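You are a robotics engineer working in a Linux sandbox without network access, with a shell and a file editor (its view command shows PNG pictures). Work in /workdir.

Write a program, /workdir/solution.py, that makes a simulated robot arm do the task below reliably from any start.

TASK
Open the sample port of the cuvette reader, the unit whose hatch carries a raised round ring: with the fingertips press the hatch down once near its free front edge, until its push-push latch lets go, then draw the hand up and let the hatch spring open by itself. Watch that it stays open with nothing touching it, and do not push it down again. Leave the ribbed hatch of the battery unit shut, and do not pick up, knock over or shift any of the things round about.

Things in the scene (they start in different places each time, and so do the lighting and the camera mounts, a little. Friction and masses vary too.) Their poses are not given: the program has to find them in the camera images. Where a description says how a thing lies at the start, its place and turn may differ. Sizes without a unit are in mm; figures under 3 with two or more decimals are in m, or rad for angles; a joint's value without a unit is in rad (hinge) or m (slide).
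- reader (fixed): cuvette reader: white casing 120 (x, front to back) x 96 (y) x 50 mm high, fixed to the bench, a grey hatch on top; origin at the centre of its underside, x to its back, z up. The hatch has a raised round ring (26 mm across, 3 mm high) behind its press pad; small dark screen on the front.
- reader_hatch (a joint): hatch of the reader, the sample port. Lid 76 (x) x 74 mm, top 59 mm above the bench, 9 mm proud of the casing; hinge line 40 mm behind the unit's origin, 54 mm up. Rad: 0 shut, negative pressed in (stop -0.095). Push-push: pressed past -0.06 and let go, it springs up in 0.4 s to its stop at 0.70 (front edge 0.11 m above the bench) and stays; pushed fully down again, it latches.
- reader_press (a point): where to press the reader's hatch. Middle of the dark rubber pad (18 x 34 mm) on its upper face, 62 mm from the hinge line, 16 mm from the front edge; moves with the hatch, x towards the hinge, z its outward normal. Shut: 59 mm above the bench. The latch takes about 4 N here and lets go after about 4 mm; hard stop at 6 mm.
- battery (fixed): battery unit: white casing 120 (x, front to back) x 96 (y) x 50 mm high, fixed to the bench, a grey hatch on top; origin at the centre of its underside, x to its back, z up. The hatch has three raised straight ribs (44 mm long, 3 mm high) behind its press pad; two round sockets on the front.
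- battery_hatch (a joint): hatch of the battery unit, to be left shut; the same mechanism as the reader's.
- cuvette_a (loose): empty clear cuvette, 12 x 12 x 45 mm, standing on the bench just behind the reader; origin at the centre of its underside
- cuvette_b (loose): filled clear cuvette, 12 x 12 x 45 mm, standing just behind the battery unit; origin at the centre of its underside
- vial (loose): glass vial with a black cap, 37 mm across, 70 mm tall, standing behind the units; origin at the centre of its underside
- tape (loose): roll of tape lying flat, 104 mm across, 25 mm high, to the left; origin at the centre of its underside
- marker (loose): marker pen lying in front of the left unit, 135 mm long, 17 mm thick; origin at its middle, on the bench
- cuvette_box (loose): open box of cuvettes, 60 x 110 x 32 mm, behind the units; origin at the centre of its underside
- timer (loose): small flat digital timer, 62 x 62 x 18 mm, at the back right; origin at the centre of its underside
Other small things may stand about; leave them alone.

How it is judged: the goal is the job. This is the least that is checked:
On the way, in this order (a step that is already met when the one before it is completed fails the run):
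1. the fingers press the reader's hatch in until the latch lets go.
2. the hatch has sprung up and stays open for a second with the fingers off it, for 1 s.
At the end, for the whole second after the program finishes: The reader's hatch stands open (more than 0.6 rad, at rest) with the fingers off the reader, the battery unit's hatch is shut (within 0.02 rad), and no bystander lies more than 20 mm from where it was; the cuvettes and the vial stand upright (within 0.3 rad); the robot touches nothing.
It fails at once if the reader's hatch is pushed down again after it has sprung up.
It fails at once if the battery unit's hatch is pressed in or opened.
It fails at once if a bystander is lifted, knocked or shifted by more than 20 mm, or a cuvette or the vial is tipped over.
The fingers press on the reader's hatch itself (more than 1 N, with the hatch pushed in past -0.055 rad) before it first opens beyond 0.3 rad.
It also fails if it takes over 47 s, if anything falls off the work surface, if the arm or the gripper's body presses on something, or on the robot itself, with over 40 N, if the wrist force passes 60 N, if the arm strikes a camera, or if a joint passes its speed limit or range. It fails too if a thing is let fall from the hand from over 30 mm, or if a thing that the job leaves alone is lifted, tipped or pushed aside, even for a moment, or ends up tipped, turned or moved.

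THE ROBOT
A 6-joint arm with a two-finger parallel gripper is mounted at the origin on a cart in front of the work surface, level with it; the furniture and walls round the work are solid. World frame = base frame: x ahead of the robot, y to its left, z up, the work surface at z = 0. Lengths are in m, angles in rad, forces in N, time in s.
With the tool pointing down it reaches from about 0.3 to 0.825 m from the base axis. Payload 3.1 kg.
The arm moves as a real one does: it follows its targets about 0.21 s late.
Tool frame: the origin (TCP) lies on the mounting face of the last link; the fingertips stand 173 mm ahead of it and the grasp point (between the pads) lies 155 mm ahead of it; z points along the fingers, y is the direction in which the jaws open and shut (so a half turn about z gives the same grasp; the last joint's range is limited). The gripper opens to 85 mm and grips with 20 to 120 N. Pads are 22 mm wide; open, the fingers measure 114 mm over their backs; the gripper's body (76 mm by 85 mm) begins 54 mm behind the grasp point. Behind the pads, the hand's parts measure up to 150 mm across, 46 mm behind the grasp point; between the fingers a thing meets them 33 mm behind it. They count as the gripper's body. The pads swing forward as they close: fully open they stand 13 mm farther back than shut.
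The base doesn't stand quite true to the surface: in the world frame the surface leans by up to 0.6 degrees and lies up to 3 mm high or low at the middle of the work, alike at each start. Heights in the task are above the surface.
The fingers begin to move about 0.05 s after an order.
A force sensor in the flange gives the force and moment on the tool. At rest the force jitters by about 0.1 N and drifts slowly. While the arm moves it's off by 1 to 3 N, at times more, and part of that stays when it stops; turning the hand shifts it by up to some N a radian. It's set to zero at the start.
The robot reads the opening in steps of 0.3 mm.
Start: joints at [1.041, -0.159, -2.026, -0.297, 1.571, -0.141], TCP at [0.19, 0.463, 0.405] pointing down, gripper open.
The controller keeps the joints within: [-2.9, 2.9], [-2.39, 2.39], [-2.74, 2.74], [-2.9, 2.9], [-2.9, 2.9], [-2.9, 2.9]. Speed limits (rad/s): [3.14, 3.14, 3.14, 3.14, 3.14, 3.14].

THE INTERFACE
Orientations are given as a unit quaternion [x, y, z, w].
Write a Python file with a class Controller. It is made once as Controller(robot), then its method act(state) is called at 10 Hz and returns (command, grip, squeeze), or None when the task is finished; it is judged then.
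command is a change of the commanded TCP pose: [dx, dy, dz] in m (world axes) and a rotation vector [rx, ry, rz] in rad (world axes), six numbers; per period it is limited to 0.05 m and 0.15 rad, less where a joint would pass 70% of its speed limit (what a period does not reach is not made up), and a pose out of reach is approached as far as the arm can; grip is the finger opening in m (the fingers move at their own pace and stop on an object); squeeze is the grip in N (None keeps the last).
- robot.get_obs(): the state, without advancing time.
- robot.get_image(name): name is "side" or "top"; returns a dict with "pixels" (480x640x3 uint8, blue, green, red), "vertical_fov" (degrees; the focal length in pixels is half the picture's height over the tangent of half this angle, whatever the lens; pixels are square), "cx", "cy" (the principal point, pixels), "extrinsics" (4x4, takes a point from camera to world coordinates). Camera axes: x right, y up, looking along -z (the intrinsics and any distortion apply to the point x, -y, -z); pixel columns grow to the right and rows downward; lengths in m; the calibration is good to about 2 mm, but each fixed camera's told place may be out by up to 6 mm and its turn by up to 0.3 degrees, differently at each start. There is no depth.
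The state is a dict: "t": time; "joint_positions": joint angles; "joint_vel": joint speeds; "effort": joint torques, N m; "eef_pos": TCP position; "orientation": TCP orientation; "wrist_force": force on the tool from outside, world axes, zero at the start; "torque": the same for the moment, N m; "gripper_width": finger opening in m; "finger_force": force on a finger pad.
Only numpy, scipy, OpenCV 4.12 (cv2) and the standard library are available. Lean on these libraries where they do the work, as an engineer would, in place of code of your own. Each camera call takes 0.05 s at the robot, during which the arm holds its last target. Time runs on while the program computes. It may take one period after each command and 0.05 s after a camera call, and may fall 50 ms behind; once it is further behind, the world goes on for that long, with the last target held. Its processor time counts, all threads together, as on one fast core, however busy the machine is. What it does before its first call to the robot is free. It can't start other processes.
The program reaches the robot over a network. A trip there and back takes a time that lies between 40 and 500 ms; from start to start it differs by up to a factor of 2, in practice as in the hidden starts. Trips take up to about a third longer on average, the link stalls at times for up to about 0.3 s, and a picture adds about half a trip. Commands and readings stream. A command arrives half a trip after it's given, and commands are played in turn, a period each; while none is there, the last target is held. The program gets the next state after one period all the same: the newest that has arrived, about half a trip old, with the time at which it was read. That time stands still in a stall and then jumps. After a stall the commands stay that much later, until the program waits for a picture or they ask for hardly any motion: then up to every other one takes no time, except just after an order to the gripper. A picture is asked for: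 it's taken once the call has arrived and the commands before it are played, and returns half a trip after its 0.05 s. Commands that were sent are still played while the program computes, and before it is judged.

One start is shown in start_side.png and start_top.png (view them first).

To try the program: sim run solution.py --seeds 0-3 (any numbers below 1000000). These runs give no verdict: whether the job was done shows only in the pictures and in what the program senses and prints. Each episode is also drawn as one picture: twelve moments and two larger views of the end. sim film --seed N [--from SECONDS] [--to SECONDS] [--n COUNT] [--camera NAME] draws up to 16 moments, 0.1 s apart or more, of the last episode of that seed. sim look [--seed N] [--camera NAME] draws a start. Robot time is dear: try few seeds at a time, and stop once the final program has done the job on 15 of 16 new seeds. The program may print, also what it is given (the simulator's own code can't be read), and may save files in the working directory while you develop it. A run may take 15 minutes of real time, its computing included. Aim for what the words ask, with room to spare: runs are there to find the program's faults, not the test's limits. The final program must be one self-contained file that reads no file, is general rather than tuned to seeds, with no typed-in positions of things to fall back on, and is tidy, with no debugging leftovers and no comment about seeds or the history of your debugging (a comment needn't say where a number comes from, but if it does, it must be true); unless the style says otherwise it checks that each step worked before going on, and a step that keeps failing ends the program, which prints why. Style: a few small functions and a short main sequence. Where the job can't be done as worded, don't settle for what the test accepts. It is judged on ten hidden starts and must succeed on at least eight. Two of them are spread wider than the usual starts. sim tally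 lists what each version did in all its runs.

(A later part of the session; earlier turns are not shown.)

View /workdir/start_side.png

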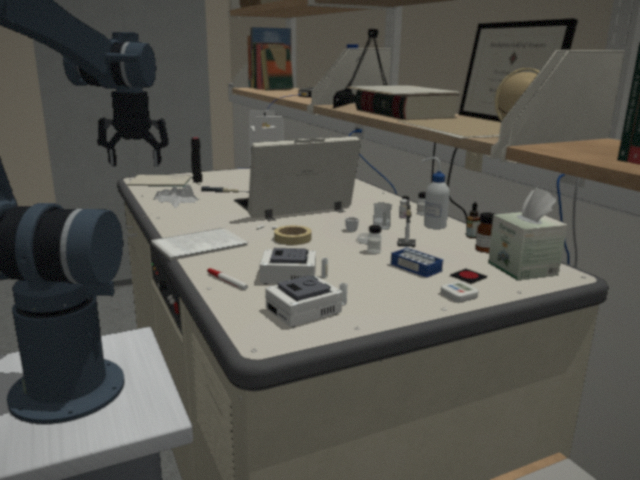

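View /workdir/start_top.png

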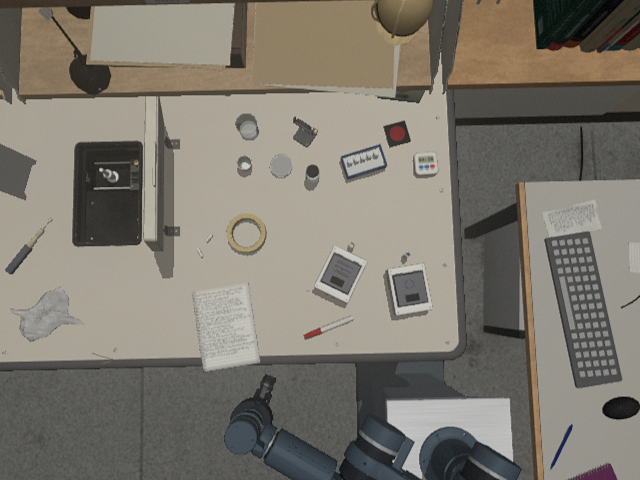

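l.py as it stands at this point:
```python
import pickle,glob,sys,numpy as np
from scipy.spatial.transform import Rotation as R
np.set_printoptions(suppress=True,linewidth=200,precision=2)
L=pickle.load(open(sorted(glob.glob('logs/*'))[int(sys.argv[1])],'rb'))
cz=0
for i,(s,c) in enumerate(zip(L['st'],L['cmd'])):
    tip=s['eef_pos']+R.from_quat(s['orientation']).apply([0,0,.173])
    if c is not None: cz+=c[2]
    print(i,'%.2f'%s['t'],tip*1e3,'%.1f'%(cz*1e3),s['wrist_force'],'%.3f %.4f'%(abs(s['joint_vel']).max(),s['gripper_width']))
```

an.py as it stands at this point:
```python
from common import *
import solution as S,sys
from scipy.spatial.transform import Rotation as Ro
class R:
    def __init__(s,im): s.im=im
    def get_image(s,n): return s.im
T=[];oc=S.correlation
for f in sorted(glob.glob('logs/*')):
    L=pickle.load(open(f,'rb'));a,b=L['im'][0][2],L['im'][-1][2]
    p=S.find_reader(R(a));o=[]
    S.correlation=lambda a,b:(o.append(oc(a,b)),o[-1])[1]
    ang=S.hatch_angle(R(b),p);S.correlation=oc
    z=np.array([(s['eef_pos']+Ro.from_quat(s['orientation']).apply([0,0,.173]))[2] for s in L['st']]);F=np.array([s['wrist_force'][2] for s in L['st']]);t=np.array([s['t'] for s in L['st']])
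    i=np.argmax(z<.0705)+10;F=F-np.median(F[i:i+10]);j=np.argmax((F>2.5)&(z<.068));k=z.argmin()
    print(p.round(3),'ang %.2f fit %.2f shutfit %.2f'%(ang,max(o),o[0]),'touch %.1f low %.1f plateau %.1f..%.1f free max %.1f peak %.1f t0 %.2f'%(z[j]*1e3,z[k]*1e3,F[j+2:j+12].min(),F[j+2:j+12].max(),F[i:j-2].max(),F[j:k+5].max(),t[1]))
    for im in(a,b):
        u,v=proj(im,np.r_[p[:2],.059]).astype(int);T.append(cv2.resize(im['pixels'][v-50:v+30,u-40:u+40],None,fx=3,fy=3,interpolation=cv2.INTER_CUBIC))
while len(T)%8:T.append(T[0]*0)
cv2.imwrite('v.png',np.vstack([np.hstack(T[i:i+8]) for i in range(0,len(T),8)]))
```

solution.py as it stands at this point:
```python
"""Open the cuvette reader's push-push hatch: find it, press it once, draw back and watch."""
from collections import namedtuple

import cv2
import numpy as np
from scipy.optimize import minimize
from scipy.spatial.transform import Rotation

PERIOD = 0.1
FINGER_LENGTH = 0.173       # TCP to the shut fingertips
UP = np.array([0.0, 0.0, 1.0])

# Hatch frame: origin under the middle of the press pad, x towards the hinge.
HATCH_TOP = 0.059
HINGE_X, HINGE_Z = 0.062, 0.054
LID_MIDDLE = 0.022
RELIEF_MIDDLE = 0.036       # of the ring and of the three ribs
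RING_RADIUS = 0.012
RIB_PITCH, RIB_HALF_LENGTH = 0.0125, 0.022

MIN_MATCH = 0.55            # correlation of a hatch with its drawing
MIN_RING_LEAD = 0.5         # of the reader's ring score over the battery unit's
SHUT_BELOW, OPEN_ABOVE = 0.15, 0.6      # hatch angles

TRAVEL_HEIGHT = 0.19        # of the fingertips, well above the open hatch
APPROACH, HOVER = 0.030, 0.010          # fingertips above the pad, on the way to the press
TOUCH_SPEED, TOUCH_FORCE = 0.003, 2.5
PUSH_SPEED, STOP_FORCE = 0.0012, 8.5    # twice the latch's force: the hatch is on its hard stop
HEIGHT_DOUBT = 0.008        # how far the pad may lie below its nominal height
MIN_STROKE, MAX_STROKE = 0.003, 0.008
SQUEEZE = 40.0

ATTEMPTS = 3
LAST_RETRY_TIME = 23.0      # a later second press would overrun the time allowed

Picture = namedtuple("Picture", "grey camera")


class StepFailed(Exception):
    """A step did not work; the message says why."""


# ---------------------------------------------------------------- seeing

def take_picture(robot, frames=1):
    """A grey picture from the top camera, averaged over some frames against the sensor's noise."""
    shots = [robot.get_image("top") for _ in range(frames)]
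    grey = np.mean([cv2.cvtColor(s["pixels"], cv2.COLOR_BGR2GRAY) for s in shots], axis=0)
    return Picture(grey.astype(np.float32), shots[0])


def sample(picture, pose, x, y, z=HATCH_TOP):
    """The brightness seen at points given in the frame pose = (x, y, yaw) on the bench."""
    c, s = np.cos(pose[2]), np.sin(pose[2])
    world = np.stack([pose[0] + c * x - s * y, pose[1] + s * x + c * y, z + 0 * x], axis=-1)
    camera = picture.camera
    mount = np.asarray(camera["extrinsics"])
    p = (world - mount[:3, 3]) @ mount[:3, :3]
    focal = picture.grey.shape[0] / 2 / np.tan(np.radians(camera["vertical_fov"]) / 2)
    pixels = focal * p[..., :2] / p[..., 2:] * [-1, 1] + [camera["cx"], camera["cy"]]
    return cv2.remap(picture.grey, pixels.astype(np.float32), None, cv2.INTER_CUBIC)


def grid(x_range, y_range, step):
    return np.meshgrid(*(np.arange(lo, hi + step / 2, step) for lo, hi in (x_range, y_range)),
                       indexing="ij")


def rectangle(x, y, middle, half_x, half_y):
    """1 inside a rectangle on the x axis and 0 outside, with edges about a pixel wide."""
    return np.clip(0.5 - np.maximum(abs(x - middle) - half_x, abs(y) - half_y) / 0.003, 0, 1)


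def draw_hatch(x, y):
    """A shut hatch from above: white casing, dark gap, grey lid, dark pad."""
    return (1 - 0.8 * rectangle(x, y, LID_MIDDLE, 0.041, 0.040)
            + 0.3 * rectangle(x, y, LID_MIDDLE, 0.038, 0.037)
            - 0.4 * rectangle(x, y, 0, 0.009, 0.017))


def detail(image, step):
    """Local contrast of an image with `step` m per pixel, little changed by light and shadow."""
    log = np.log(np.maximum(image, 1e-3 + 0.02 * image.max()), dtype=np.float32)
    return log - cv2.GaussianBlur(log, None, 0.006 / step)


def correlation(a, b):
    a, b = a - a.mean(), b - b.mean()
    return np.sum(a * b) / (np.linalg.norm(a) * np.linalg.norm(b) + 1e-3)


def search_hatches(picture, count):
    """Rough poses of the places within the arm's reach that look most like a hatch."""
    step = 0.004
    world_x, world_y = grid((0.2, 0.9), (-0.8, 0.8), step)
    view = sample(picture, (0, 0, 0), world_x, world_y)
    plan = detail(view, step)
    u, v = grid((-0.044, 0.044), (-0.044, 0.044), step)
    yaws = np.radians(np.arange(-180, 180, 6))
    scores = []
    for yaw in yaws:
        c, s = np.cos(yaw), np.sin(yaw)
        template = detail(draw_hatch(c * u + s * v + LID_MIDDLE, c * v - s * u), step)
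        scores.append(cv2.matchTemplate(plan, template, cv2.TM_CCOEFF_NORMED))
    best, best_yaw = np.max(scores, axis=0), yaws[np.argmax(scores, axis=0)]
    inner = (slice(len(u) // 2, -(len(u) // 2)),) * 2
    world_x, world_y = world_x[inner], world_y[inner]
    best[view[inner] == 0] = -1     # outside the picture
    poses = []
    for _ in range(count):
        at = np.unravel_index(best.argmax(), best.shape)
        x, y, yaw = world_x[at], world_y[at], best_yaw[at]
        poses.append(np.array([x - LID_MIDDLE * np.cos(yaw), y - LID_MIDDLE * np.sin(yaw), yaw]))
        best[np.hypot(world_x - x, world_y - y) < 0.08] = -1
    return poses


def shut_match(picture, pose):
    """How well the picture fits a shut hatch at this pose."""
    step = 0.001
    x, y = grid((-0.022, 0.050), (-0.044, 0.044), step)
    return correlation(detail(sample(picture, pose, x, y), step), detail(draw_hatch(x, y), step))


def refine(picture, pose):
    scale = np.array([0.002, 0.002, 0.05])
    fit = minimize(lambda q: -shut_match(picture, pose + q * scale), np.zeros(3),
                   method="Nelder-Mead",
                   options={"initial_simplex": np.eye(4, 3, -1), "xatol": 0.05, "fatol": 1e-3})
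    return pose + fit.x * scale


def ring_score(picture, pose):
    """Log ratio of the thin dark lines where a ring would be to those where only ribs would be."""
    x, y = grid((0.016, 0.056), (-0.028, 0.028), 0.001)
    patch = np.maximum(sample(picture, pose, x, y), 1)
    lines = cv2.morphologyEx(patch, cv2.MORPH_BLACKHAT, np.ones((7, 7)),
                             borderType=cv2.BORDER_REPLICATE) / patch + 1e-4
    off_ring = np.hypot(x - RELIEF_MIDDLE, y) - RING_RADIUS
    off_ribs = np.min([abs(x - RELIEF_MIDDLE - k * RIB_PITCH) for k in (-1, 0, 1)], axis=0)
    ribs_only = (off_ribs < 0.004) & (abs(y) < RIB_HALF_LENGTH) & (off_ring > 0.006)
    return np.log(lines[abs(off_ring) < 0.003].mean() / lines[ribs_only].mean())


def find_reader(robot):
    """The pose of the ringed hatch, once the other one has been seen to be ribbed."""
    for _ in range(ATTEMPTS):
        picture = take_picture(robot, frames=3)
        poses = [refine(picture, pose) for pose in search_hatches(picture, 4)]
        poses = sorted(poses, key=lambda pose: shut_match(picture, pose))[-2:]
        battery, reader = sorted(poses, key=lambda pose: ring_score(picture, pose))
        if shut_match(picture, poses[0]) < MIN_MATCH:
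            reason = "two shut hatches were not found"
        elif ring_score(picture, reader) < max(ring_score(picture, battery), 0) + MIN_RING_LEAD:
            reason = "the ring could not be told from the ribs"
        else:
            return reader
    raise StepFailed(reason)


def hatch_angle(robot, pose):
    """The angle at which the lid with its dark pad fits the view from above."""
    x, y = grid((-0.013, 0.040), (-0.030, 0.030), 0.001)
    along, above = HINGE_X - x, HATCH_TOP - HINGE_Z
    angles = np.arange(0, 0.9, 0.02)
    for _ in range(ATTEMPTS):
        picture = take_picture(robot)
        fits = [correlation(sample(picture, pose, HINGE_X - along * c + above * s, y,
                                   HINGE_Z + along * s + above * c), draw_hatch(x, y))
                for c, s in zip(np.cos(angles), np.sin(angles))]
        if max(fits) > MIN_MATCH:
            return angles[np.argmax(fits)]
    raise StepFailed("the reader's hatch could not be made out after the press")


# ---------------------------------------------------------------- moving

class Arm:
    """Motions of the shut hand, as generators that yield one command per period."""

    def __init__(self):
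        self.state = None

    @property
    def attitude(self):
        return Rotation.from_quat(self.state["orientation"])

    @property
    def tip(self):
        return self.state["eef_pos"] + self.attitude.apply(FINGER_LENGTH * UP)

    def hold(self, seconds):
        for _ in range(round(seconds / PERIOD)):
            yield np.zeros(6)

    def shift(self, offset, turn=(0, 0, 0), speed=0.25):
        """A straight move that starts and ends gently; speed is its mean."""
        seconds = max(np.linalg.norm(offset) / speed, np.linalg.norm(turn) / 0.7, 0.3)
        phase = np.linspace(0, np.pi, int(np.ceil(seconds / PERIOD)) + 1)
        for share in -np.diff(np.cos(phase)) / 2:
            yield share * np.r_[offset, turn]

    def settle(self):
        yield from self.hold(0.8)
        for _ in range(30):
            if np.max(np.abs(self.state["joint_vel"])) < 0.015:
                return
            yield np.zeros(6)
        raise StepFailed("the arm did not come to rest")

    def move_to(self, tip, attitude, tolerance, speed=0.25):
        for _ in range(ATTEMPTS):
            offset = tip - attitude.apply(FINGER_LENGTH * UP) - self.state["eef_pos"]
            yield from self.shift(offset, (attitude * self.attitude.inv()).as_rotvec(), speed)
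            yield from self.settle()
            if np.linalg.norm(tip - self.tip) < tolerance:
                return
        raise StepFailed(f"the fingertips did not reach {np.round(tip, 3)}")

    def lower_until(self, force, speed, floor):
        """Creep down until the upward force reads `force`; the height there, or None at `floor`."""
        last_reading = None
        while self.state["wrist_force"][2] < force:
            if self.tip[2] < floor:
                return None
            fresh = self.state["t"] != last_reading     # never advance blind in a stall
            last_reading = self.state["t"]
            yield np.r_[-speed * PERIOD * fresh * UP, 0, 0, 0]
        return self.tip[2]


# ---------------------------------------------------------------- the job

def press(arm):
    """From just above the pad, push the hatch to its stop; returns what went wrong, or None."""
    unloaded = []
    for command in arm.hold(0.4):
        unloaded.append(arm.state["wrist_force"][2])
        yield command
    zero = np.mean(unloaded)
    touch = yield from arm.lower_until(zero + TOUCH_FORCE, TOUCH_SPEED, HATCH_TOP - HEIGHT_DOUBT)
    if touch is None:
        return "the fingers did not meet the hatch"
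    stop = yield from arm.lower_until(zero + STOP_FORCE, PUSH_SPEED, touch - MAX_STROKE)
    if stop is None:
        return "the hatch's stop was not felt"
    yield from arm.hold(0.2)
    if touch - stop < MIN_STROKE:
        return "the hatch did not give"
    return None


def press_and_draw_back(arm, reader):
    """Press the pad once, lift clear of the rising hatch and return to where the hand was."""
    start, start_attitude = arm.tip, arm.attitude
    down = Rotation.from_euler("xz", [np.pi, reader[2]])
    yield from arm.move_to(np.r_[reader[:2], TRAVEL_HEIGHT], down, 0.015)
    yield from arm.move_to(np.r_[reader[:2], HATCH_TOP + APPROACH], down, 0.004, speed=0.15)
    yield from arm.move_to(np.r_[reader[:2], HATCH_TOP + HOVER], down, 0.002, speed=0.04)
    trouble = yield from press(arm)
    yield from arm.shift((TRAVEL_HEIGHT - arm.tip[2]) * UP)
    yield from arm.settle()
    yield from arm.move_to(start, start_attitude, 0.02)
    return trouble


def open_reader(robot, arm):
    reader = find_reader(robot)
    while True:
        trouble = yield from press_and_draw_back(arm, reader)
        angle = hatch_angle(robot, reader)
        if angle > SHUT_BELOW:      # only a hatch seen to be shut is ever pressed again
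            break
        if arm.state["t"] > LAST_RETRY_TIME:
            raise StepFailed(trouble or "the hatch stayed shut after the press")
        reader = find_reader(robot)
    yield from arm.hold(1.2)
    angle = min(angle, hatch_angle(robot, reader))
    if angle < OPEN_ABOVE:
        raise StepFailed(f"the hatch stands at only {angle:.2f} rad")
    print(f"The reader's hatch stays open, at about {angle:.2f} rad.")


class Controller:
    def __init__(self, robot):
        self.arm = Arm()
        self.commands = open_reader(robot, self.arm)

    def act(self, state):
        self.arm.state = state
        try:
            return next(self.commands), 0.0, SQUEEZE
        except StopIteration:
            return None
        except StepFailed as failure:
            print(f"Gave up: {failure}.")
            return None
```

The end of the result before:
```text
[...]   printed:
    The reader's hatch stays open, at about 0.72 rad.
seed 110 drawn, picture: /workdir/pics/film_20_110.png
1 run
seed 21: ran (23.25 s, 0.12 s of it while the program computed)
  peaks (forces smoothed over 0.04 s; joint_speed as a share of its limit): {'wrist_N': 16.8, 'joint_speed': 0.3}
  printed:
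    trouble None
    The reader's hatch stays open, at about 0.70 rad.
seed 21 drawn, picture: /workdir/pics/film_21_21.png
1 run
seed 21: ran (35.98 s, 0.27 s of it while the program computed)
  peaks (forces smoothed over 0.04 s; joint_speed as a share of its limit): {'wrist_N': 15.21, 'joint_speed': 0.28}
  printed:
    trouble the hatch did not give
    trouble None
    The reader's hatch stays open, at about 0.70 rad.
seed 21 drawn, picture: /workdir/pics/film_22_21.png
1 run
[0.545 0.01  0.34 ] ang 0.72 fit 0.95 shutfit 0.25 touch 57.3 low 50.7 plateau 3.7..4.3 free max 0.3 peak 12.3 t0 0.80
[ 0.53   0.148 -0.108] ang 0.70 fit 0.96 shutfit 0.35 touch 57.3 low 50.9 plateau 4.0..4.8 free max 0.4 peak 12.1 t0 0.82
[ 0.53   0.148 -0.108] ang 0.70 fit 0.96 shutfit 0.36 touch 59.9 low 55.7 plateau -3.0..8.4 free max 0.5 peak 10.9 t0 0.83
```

```bash
cd /workdir; python3 l.py -1 | awk '{print}' | sed -n '80,125p'
```

```text
79 8.63 [541.37 146.24  64.55] -168.4 [ 0.08 -1.9   0.22] 0.011 0.0000
80 8.73 [541.37 146.25  64.26] -168.7 [-0.04 -1.93  0.31] 0.010 0.0000
81 8.83 [541.37 146.24  63.96] -169.0 [ 0.4  -2.33  0.27] 0.008 0.0000
82 8.93 [541.37 146.19  63.65] -169.3 [ 0.48 -2.01  0.48] 0.036 0.0000
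83 9.03 [541.38 146.13  63.35] -169.6 [ 0.1  -1.51  0.28] 0.009 0.0000
84 9.13 [541.38 146.12  63.05] -169.9 [ 0.04 -1.57  0.41] 0.008 0.0000
85 9.22 [541.38 146.11  62.77] -170.2 [ 0.6  -1.16  0.26] 0.012 0.0000
86 9.33 [541.38 146.11  62.45] -170.5 [ 0.47 -1.65  0.4 ] 0.014 0.0000
87 9.43 [541.39 146.11  62.16] -170.8 [ 0.44 -1.86  0.62] 0.009 0.0000
88 9.53 [541.38 146.1   61.85] -171.1 [ 0.47 -1.76  0.85] 0.010 0.0000
89 9.63 [541.39 146.1   61.55] -171.4 [ 0.47 -1.95  0.45] 0.008 0.0000
90 9.73 [541.38 146.11  61.25] -171.7 [ 0.24 -1.16  0.85] 0.011 0.0000
91 9.83 [541.38 146.11  60.95] -172.0 [-0.08 -1.61  0.16] 0.008 0.0000
92 9.93 [541.38 146.11  60.65] -172.3 [ 0.44 -1.52 -0.01] 0.010 0.0000
93 10.03 [541.39 146.11  60.36] -172.6 [ 0.35 -1.2   0.47] 0.011 0.0000
94 10.13 [541.46 146.12  60.17] -172.9 [-0.6  -1.55  1.39] 0.008 0.0000
95 10.22 [541.54 146.14  60.06] -173.2 [-1.46 -1.97  2.62] 0.010 0.0000
96 10.33 [541.64 146.15  59.92] -173.3 [-2.34 -1.89  4.4 ] 0.009 0.0000
97 10.43 [541.71 146.17  59.78] -173.5 [-3.74 -2.09  6.39] 0.009 0.0000
98 10.53 [541.8  146.2   59.67] -173.6 [-4.99 -2.81  8.01] 0.006 0.0000
99 10.63 [541.78 146.22  59.46] -173.7 [-5.05 -2.75  8.05] 0.008 0.0000
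100 10.74 [541.74 146.23  59.24] -173.7 [-5.27 -2.82  8.64] 0.005 0.0000
101 10.82 [541.71 146.23  59.1 ] -173.7 [-5.67 -2.91  8.6 ] 0.006 0.0000
102 10.93 [541.7  146.24  58.95] -164.9 [-5.96 -2.67  8.75] 0.006 0.0000
103 11.03 [541.69 146.24  58.84] -140.9 [-5.89 -2.88  8.59] 0.003 0.0000
104 11.13 [541.66 146.24  58.79] -108.2 [-5.97 -2.95  8.49] 0.002 0.0000
105 11.23 [541.24 146.14  58.99] -75.4 [-0.11 -1.59  3.77] 0.157 0.0000
106 11.33 [536.75 145.55  63.55] -51.4 [-0.28 -1.59 -2.69] 0.504 0.0000
107 11.43 [537.25 145.52  83.03] -42.6 [-0.31 -1.77 -1.5 ] 0.740 0.0000
108 11.53 [538.96 145.77 110.71] -42.6 [ 0.42 -0.86 -1.  ] 0.858 0.0000
109 11.63 [540.22 145.96 139.21] -42.6 [ 0.16 -2.12  0.13] 0.758 0.0000
110 11.73 [540.62 146.05 161.41] -42.6 [ 0.44 -1.78  0.22] 0.497 0.0000
111 11.83 [540.07 145.98 173.41] -42.6 [ 0.48 -1.88  0.63] 0.269 0.0000
112 11.93 [539.73 145.93 179.49] -42.6 [ 0.25 -2.21 -0.47] 0.123 0.0000
113 12.03 [540.25 146.   183.69] -42.6 [ 0.37 -1.04  0.36] 0.057 0.0000
114 12.13 [540.61 146.05 185.99] -42.6 [ 0.4  -1.99 -0.34] 0.025 0.0000
115 12.23 [540.89 146.09 187.33] -42.6 [ 0.21 -1.38  0.09] 0.013 0.0000
116 12.33 [541.07 146.12 188.09] -42.4 [-0.08 -1.96 -0.46] 0.008 0.0000
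117 12.43 [541.19 146.13 188.53] -41.7 [ 0.58 -1.79 -0.6 ] 0.005 0.0000
118 12.53 [541.24 146.14 188.76] -40.6 [ 0.64 -1.55 -0.14] 0.006 0.0000
119 12.63 [541.   146.86 189.53] -39.0 [-0.31 -1.95 -0.73] 0.032 0.0000
120 12.73 [540.21 149.72 192.8 ] -37.0 [ 1.66 -1.83  0.81] 0.114 0.0000
121 12.83 [533.93 155.29 193.6 ] -34.7 [ 1.06 -2.23 -0.08] 0.186 0.0000
122 12.93 [523.06 164.11 193.21] -32.2 [ 0.6  -1.89  0.41] 0.252 0.0000
123 13.03 [508.98 176.4  194.14] -29.4 [ 1.2  -2.37 -0.27] 0.318 0.0000
124 13.13 [491.9  191.84 196.03] -26.5 [ 0.61 -1.09  0.15] 0.393 0.0000
```

```bash
cd /workdir; python3 - <<'E'
s=open('solution.py').read()
def rep(a,b):
    global s
    assert s.count(a)==1,a
    s=s.replace(a,b)
rep(s[s.index("TOUCH_SPEED, TOUCH_FORCE"):s.index("SQUEEZE =")],'''AIM_FORWARD = 0.003         # of the pad's middle, to keep the fingertips clear of the ring
HEIGHT_DOUBT = 0.008        # how far the pad may lie below its nominal height
TOUCH_SPEED, PUSH_SPEED = 0.003, 0.0012
TOUCH_FORCE, JAM_FORCE = 2.5, 15.0
STOP_RISE = 3.5             # over the latch's steady force: the hatch is on its hard stop
FIRST_STROKE, MAX_STROKE = 0.002, 0.009
''')
rep(s[s.index("    stop = yield from arm.lower_until"):s.index("def press_and_draw_back")],'''    jam = yield from arm.lower_until(zero + JAM_FORCE, PUSH_SPEED, touch - FIRST_STROKE)
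    if jam is not None:
        return "the hatch did not give"
    stop = yield from arm.lower_until(arm.lift_force + STOP_RISE, PUSH_SPEED, touch - MAX_STROKE)
    if stop is None:
        return "the hatch's stop was not felt"
    yield from arm.hold(0.2)
    return None


''')
rep('unloaded.append(arm.state["wrist_force"][2])','unloaded.append(arm.lift_force)')
rep('while self.state["wrist_force"][2] < force','while self.lift_force < force')
rep('''    def hold(self''','''    @property
    def lift_force(self):
        return self.state["wrist_force"][2]

    def hold(self''')
s=s.replace("lift_force","upward_force")
rep("""    down = Rotation.from_euler("xz", [np.pi, reader[2]])
""","""    yaw = reader[2]
    aim = reader[:2] - AIM_FORWARD * np.array([np.cos(yaw), np.sin(yaw)])
    down = Rotation.from_euler("xz", [np.pi, yaw])
""")
s=s.replace("np.r_[reader[:2], ","np.r_[aim, ")
open('solution.py','w').write(s)
E
mv logs/* old
for sg in -1 1; do ( cat solution.py; cat <<E
_q=press_and_draw_back
def press_and_draw_back(arm,r):
    t=yield from _q(arm,r+np.r_[$sg*.014*np.cos(r[2]),$sg*.014*np.sin(r[2]),0]); print('trouble',t); return t
E
cat wrap.txt ) > fault_bias$sg.py;  sim run fault_bias$sg.py --seeds 21; done; python3 an.py
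```

```text
seed 21: ran (23.45 s, 0.13 s of it while the program computed)
  peaks (forces smoothed over 0.04 s; joint_speed as a share of its limit): {'wrist_N': 13.96, 'joint_speed': 0.31}
  printed:
    trouble None
    The reader's hatch stays open, at about 0.70 rad.
seed 21 drawn, picture: /workdir/pics/film_23_21.png
1 run
seed 21: ran (22.84 s, 0.13 s of it while the program computed)
  peaks (forces smoothed over 0.04 s; joint_speed as a share of its limit): {'wrist_N': 17.88, 'joint_speed': 0.28}
  printed:
    trouble None
    The reader's hatch stays open, at about 0.70 rad.
seed 21 drawn, picture: /workdir/pics/film_24_21.png
1 run
[ 0.53   0.148 -0.108] ang 0.70 fit 0.96 shutfit 0.35 touch 57.3 low 50.5 plateau 3.6..4.3 free max 0.5 peak 10.2 t0 0.83
[ 0.53   0.148 -0.108] ang 0.70 fit 0.96 shutfit 0.35 touch 59.1 low 53.0 plateau 6.2..7.6 free max 0.8 peak 14.4 t0 0.83
```

```bash
cd /workdir; sim run solution.py --seeds 500-507 | grep -v printed
```

```text
seed 500: ran (22.82 s, 0.18 s of it while the program computed)
  peaks (forces smoothed over 0.04 s; joint_speed as a share of its limit): {'wrist_N': 17.04, 'joint_speed': 0.31}
    The reader's hatch stays open, at about 0.70 rad.
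seed 501: ran (24.6 s, 0.17 s of it while the program computed)
  peaks (forces smoothed over 0.04 s; joint_speed as a share of its limit): {'wrist_N': 13.1, 'joint_speed': 0.27}
    The reader's hatch stays open, at about 0.72 rad.
seed 502: ran (21.88 s, 0.17 s of it while the program computed)
  peaks (forces smoothed over 0.04 s; joint_speed as a share of its limit): {'wrist_N': 15.66, 'joint_speed': 0.27}
    The reader's hatch stays open, at about 0.70 rad.
seed 503: ran (24.03 s, 0.18 s of it while the program computed)
  peaks (forces smoothed over 0.04 s; joint_speed as a share of its limit): {'wrist_N': 14.42, 'joint_speed': 0.25}
    The reader's hatch stays open, at about 0.72 rad.
seed 504: ran (22.51 s, 0.14 s of it while the program computed)
  peaks (forces smoothed over 0.04 s; joint_speed as a share of its limit): {'wrist_N': 16.14, 'joint_speed': 0.27}
    The reader's hatch stays open, at about 0.70 rad.
seed 505: ran (22.35 s, 0.16 s of it while the program computed)
  peaks (forces smoothed over 0.04 s; joint_speed as a share of its limit): {'wrist_N': 16.6, 'joint_speed': 0.25}
    The reader's hatch stays open, at about 0.70 rad.
seed 506: ran (24.09 s, 0.12 s of it while the program computed)
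  peaks (forces smoothed over 0.04 s; joint_speed as a share of its limit): {'wrist_N': 16.03, 'joint_speed': 0.27}
    The reader's hatch stays open, at about 0.70 rad.
seed 507: ran (23.61 s, 0.13 s of it while the program computed)
  peaks (forces smoothed over 0.04 s; joint_speed as a share of its limit): {'wrist_N': 17.08, 'joint_speed': 0.26}
    The reader's hatch stays open, at about 0.70 rad.
seed 500 drawn, picture: /workdir/pics/film_32_500.png
seed 501 drawn, picture: /workdir/pics/film_32_501.png
seed 502 drawn, picture: /workdir/pics/film_32_502.png
seed 503 drawn, picture: /workdir/pics/film_32_503.png
seed 504 drawn, picture: /workdir/pics/film_32_504.png
seed 505 drawn, picture: /workdir/pics/film_32_505.png
seed 506 drawn, picture: /workdir/pics/film_32_506.png
seed 507 drawn, picture: /workdir/pics/film_32_507.png
8 run
```

```bash
cd /workdir; sim run solution.py --seeds 508-515 | grep -v -e printed -e drawn; sim tally; python3 - <<'E'
import cv2,glob,numpy as np
T=[]
for s in range(500,516):
    im=cv2.imread(glob.glob(f'pics/film_*_{s}.png')[0]);T.append(cv2.resize(im[860:1020,840:1040],None,fx=2.4,fy=2.4,interpolation=cv2.INTER_CUBIC))
cv2.imwrite('v.png',np.vstack([np.hstack(T[i:i+4]) for i in range(0,16,4)]))
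T=[]
for s in range(500,516):
    im=cv2.imread(glob.glob(f'pics/film_*_{s}.png')[0]);T.append(cv2.resize(im[835:985,240:460],None,fx=2.3,fy=2.3,interpolation=cv2.INTER_CUBIC))
cv2.imwrite('v3.png',np.vstack([np.hstack(T[i:i+4]) for i in range(0,16,4)]))
E
awk 'length>100' solution.py; sed -n '1,40p;205,300p' solution.py
```

View /workdir/v.png

View /workdir/v3.png

```text
seed 508: ran (23.0 s, 0.12 s of it while the program computed)
  peaks (forces smoothed over 0.04 s; joint_speed as a share of its limit): {'wrist_N': 16.92, 'joint_speed': 0.37}
    The reader's hatch stays open, at about 0.70 rad.
seed 509: ran (24.27 s, 0.17 s of it while the program computed)
  peaks (forces smoothed over 0.04 s; joint_speed as a share of its limit): {'wrist_N': 15.21, 'joint_speed': 0.29}
    The reader's hatch stays open, at about 0.70 rad.
seed 510: ran (24.62 s, 0.17 s of it while the program computed)
  peaks (forces smoothed over 0.04 s; joint_speed as a share of its limit): {'wrist_N': 14.02, 'joint_speed': 0.28}
    The reader's hatch stays open, at about 0.72 rad.
seed 511: ran (23.59 s, 0.16 s of it while the program computed)
  peaks (forces smoothed over 0.04 s; joint_speed as a share of its limit): {'wrist_N': 16.87, 'joint_speed': 0.3}
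    The reader's hatch stays open, at about 0.70 rad.
seed 512: ran (23.34 s, 0.14 s of it while the program computed)
  peaks (forces smoothed over 0.04 s; joint_speed as a share of its limit): {'wrist_N': 17.67, 'joint_speed': 0.29}
    The reader's hatch stays open, at about 0.70 rad.
seed 513: ran (23.85 s, 0.12 s of it while the program computed)
  peaks (forces smoothed over 0.04 s; joint_speed as a share of its limit): {'wrist_N': 18.09, 'joint_speed': 0.34}
    The reader's hatch stays open, at about 0.72 rad.
seed 514: ran (23.1 s, 0.16 s of it while the program computed)
  peaks (forces smoothed over 0.04 s; joint_speed as a share of its limit): {'wrist_N': 19.55, 'joint_speed': 0.33}
    The reader's hatch stays open, at about 0.70 rad.
seed 515: ran (22.33 s, 0.12 s of it while the program computed)
  peaks (forces smoothed over 0.04 s; joint_speed as a share of its limit): {'wrist_N': 17.81, 'joint_speed': 0.27}
    The reader's hatch stays open, at about 0.70 rad.
8 run
version 1, grab.py: 2 runs, on seeds 0-1; peak wrist force 0 N, highest fall 0 mm, largest shift of a thing to be left alone 0 mm
version 2, grab.py: 12 runs, on seeds 2-13; peak wrist force 0 N, highest fall 0 mm, largest shift of a thing to be left alone 0 mm
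version 3, dev.py: 1 runs, on seeds 0; peak wrist force 34 N, highest fall 0 mm, largest shift of a thing to be left alone 0 mm
version 4, dev.py: 4 runs, on seeds 20-23; peak wrist force 19 N, highest fall 0 mm, largest shift of a thing to be left alone 0 mm
version 5, fault_retry.py: 1 runs, on seeds 110; peak wrist force 18 N, highest fall 0 mm, largest shift of a thing to be left alone 0 mm
version 6, fault_bias-1.py: 1 runs, on seeds 21; peak wrist force 17 N, highest fall 0 mm, largest shift of a thing to be left alone 0 mm
version 7, fault_bias1.py: 1 runs, on seeds 21; peak wrist force 15 N, highest fall 0 mm, largest shift of a thing to be left alone 0 mm
version 8, fault_bias-1.py: 1 runs, on seeds 21; peak wrist force 14 N, highest fall 0 mm, largest shift of a thing to be left alone 0 mm
version 9, fault_bias1.py: 1 runs, on seeds 21; peak wrist force 18 N, highest fall 0 mm, largest shift of a thing to be left alone 0 mm
version 10, solution.py as it stands: 16 runs, on seeds 500-515; peak wrist force 20 N, highest fall 0 mm, largest shift of a thing to be left alone 0 mm
"""Open the cuvette reader's push-push hatch: find it, press it once, draw back and watch."""
from collections import namedtuple

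import cv2
import numpy as np
from scipy.optimize import minimize
from scipy.spatial.transform import Rotation

PERIOD = 0.1
FINGER_LENGTH = 0.173       # TCP to the shut fingertips
UP = np.array([0.0, 0.0, 1.0])

# Hatch frame: origin under the middle of the press pad, x towards the hinge.
HATCH_TOP = 0.059
HINGE_X, HINGE_Z = 0.062, 0.054
LID_MIDDLE = 0.022
RELIEF_MIDDLE = 0.036       # of the ring and of the three ribs
RING_RADIUS = 0.012
RIB_PITCH, RIB_HALF_LENGTH = 0.0125, 0.022

MIN_MATCH = 0.55            # correlation of a hatch with its drawing
MIN_RING_LEAD = 0.5         # of the reader's ring score over the battery unit's
SHUT_BELOW, OPEN_ABOVE = 0.15, 0.6      # hatch angles

TRAVEL_HEIGHT = 0.19        # of the fingertips, well above the open hatch
APPROACH, HOVER = 0.030, 0.010          # fingertips above the pad, on the way to the press
AIM_FORWARD = 0.003         # of the pad's middle, to keep the fingertips clear of the ring
HEIGHT_DOUBT = 0.008        # how far the pad may lie below its nominal height
TOUCH_SPEED, PUSH_SPEED = 0.003, 0.0012
TOUCH_FORCE, JAM_FORCE = 2.5, 15.0
STOP_RISE = 3.5             # over the latch's steady force: the hatch is on its hard stop
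FIRST_STROKE, MAX_STROKE = 0.002, 0.009
SQUEEZE = 40.0

ATTEMPTS = 3
LAST_RETRY_TIME = 23.0      # a later second press would overrun the time allowed

Picture = namedtuple("Picture", "grey camera")


        phase = np.linspace(0, np.pi, int(np.ceil(seconds / PERIOD)) + 1)
        for share in -np.diff(np.cos(phase)) / 2:
            yield share * np.r_[offset, turn]

    def settle(self):
        yield from self.hold(0.8)
        for _ in range(30):
            if np.max(np.abs(self.state["joint_vel"])) < 0.015:
                return
            yield np.zeros(6)
        raise StepFailed("the arm did not come to rest")

    def move_to(self, tip, attitude, tolerance, speed=0.25):
        for _ in range(ATTEMPTS):
            offset = tip - attitude.apply(FINGER_LENGTH * UP) - self.state["eef_pos"]
            yield from self.shift(offset, (attitude * self.attitude.inv()).as_rotvec(), speed)
            yield from self.settle()
            if np.linalg.norm(tip - self.tip) < tolerance:
                return
        raise StepFailed(f"the fingertips did not reach {np.round(tip, 3)}")

    def lower_until(self, force, speed, floor):
        """Creep down until the upward force reads `force`; the height there, or None at `floor`."""
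        last_reading = None
        while self.upward_force < force:
            if self.tip[2] < floor:
                return None
            fresh = self.state["t"] != last_reading     # never advance blind in a stall
            last_reading = self.state["t"]
            yield np.r_[-speed * PERIOD * fresh * UP, 0, 0, 0]
        return self.tip[2]


# ---------------------------------------------------------------- the job

def press(arm):
    """From just above the pad, push the hatch to its stop; returns what went wrong, or None."""
    unloaded = []
    for command in arm.hold(0.4):
        unloaded.append(arm.upward_force)
        yield command
    zero = np.mean(unloaded)
    touch = yield from arm.lower_until(zero + TOUCH_FORCE, TOUCH_SPEED, HATCH_TOP - HEIGHT_DOUBT)
    if touch is None:
        return "the fingers did not meet the hatch"
    jam = yield from arm.lower_until(zero + JAM_FORCE, PUSH_SPEED, touch - FIRST_STROKE)
    if jam is not None:
        return "the hatch did not give"
    stop = yield from arm.lower_until(arm.upward_force + STOP_RISE, PUSH_SPEED, touch - MAX_STROKE)
    if stop is None:
        return "the hatch's stop was not felt"
    yield from arm.hold(0.2)
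    return None


def press_and_draw_back(arm, reader):
    """Press the pad once, lift clear of the rising hatch and return to where the hand was."""
    start, start_attitude = arm.tip, arm.attitude
    yaw = reader[2]
    aim = reader[:2] - AIM_FORWARD * np.array([np.cos(yaw), np.sin(yaw)])
    down = Rotation.from_euler("xz", [np.pi, yaw])
    yield from arm.move_to(np.r_[aim, TRAVEL_HEIGHT], down, 0.015)
    yield from arm.move_to(np.r_[aim, HATCH_TOP + APPROACH], down, 0.004, speed=0.15)
    yield from arm.move_to(np.r_[aim, HATCH_TOP + HOVER], down, 0.002, speed=0.04)
    trouble = yield from press(arm)
    yield from arm.shift((TRAVEL_HEIGHT - arm.tip[2]) * UP)
    yield from arm.settle()
    yield from arm.move_to(start, start_attitude, 0.02)
    return trouble


def open_reader(robot, arm):
    reader = find_reader(robot)
    while True:
        trouble = yield from press_and_draw_back(arm, reader)
        angle = hatch_angle(robot, reader)
        if angle > SHUT_BELOW:      # only a hatch seen to be shut is ever pressed again
            break
        if arm.state["t"] > LAST_RETRY_TIME:
            raise StepFailed(trouble or "the hatch stayed shut after the press")
        reader = find_reader(robot)
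    yield from arm.hold(1.2)
    angle = min(angle, hatch_angle(robot, reader))
    if angle < OPEN_ABOVE:
        raise StepFailed(f"the hatch stands at only {angle:.2f} rad")
    print(f"The reader's hatch stays open, at about {angle:.2f} rad.")


class Controller:
    def __init__(self, robot):
        self.arm = Arm()
        self.commands = open_reader(robot, self.arm)

    def act(self, state):
        self.arm.state = state
        try:
```

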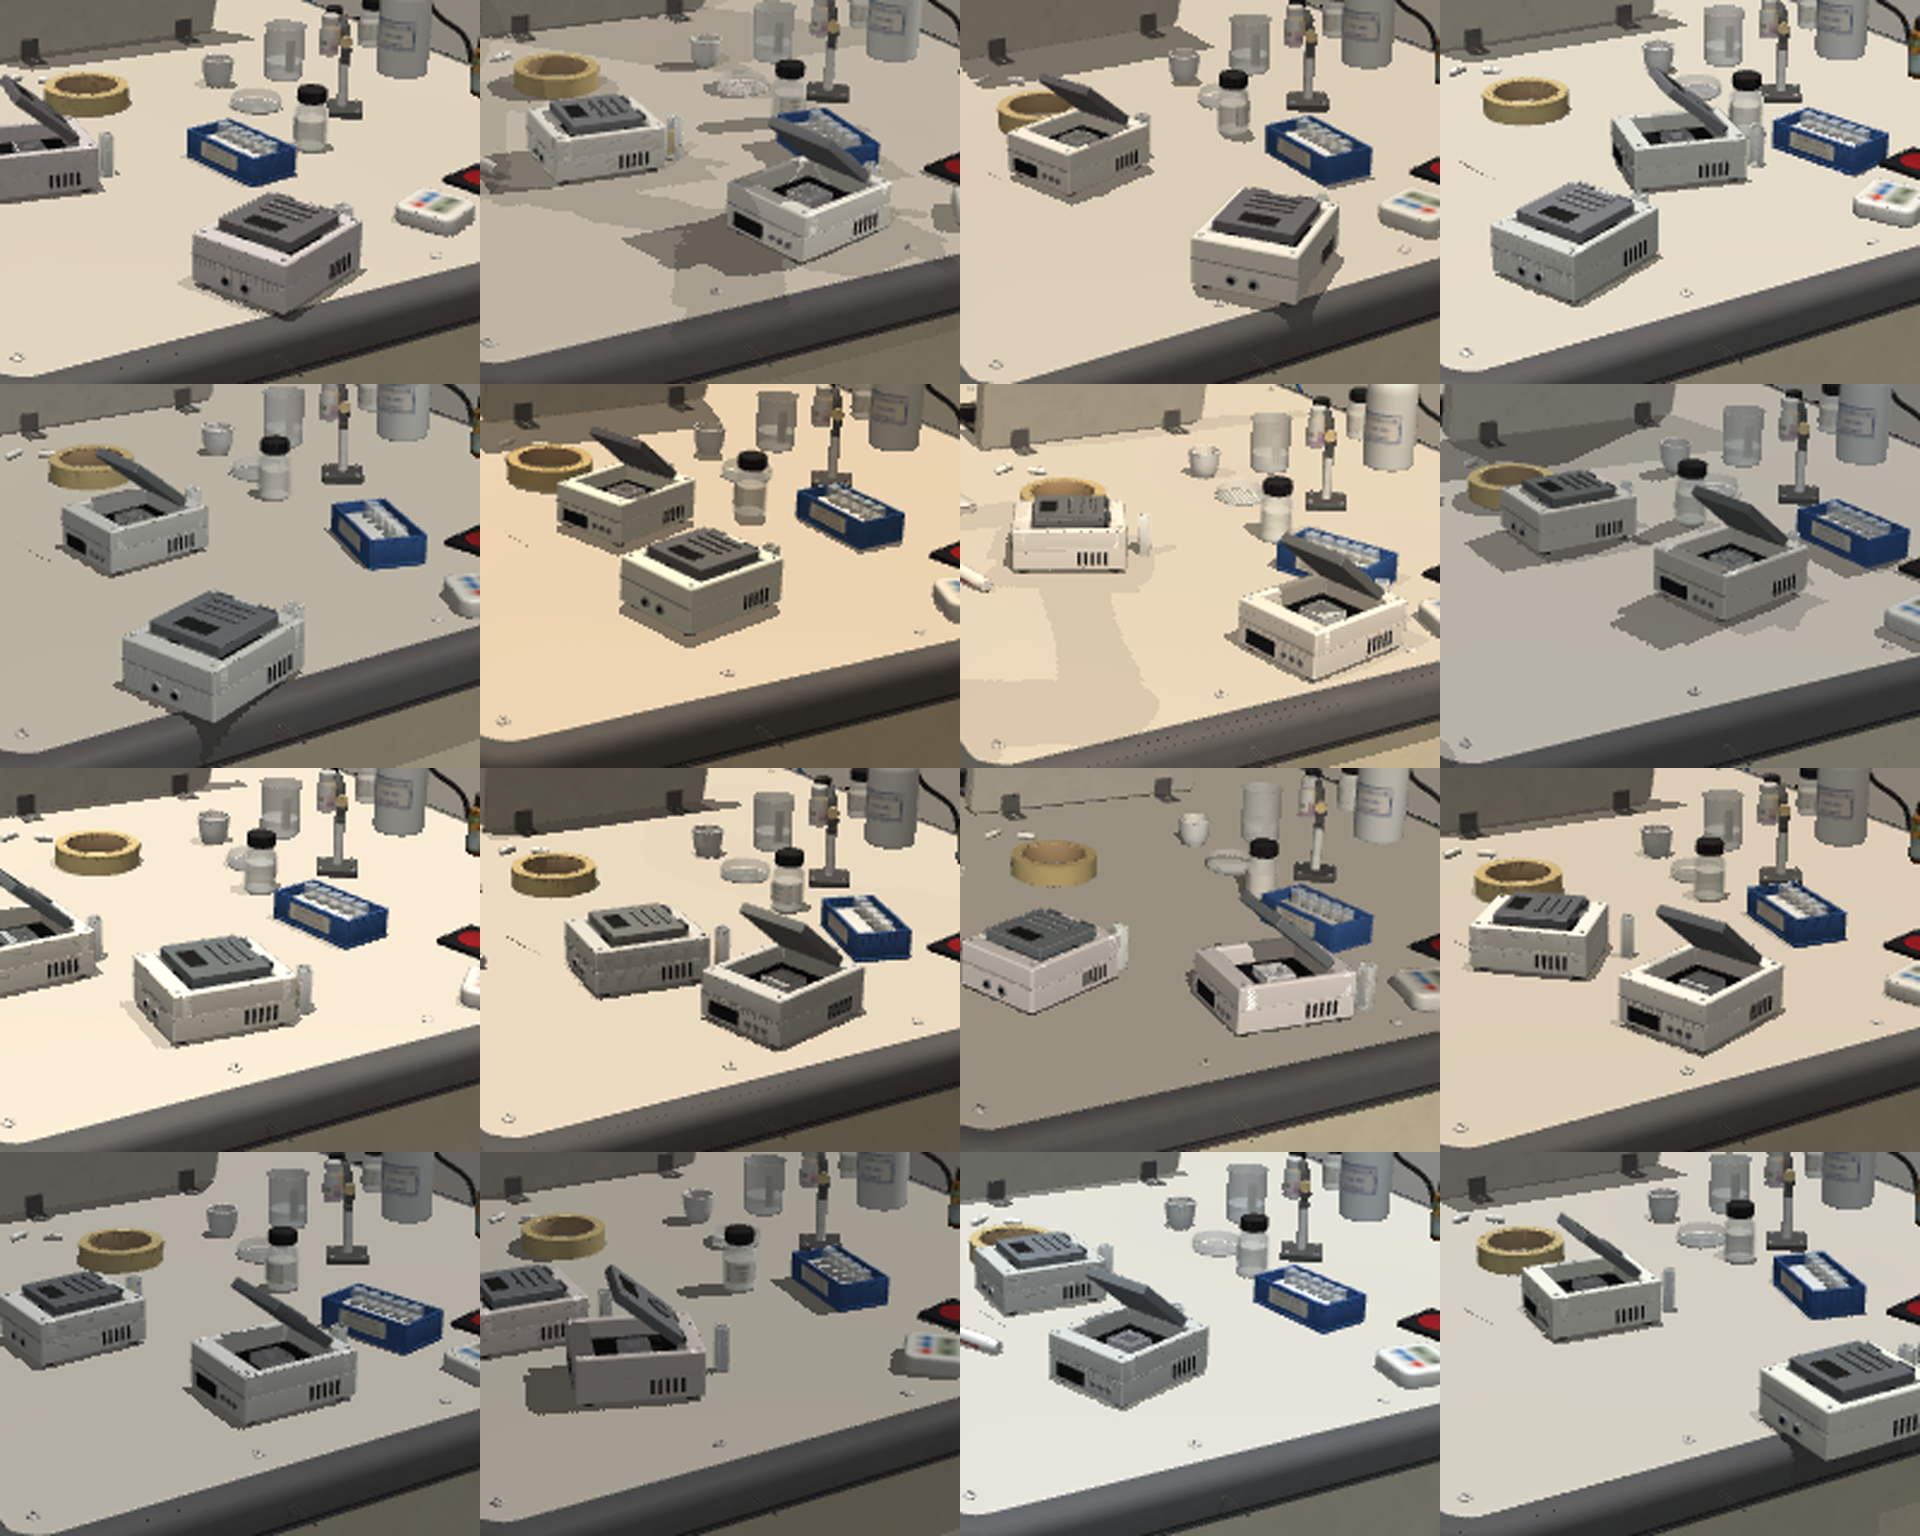

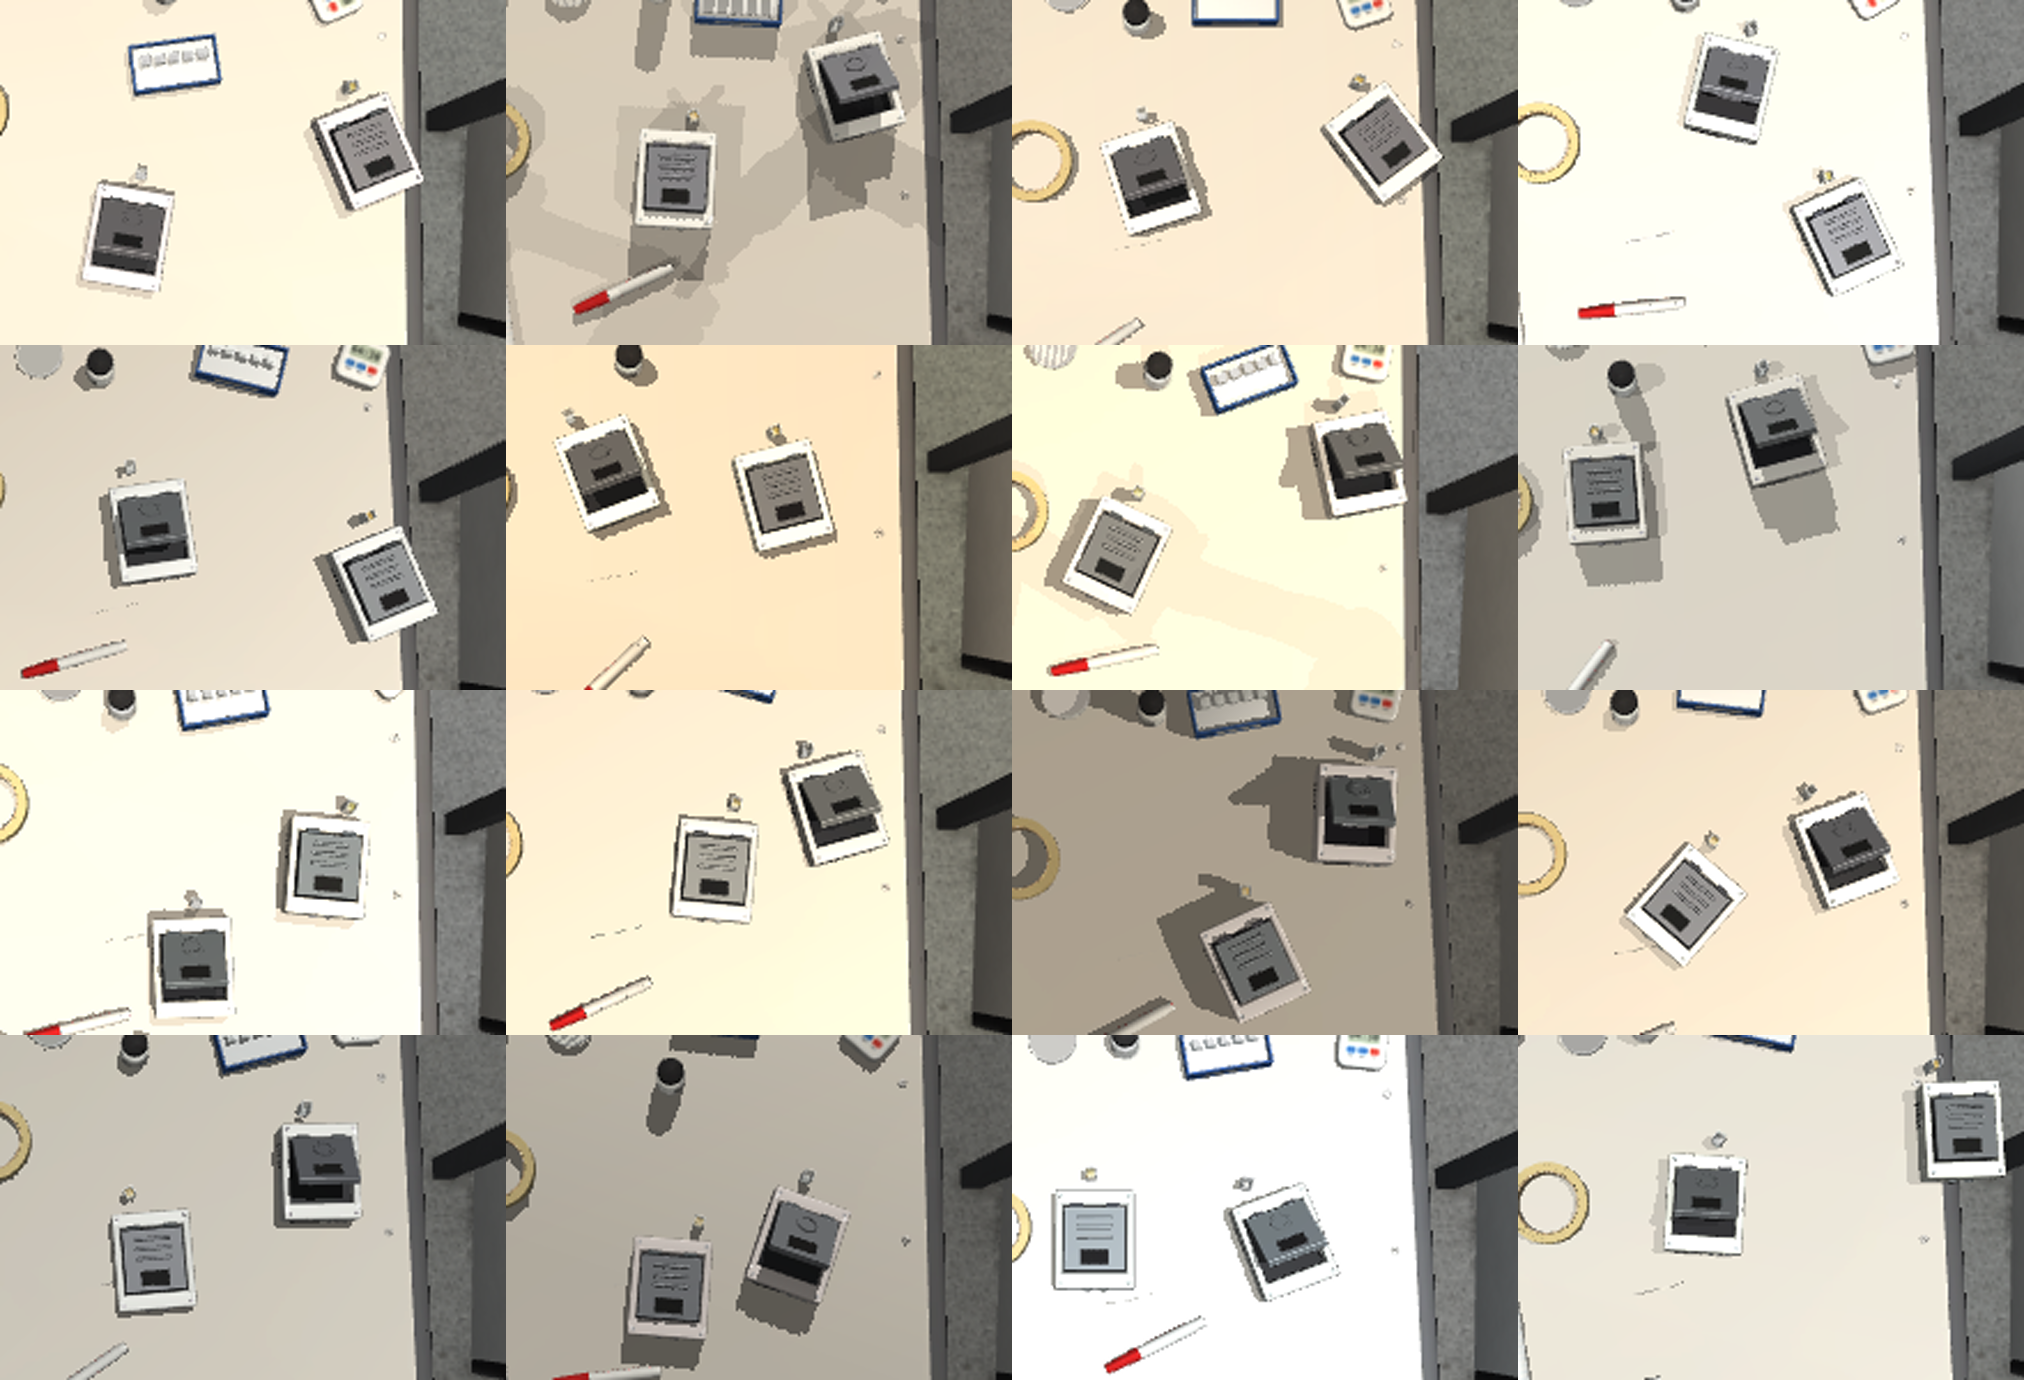

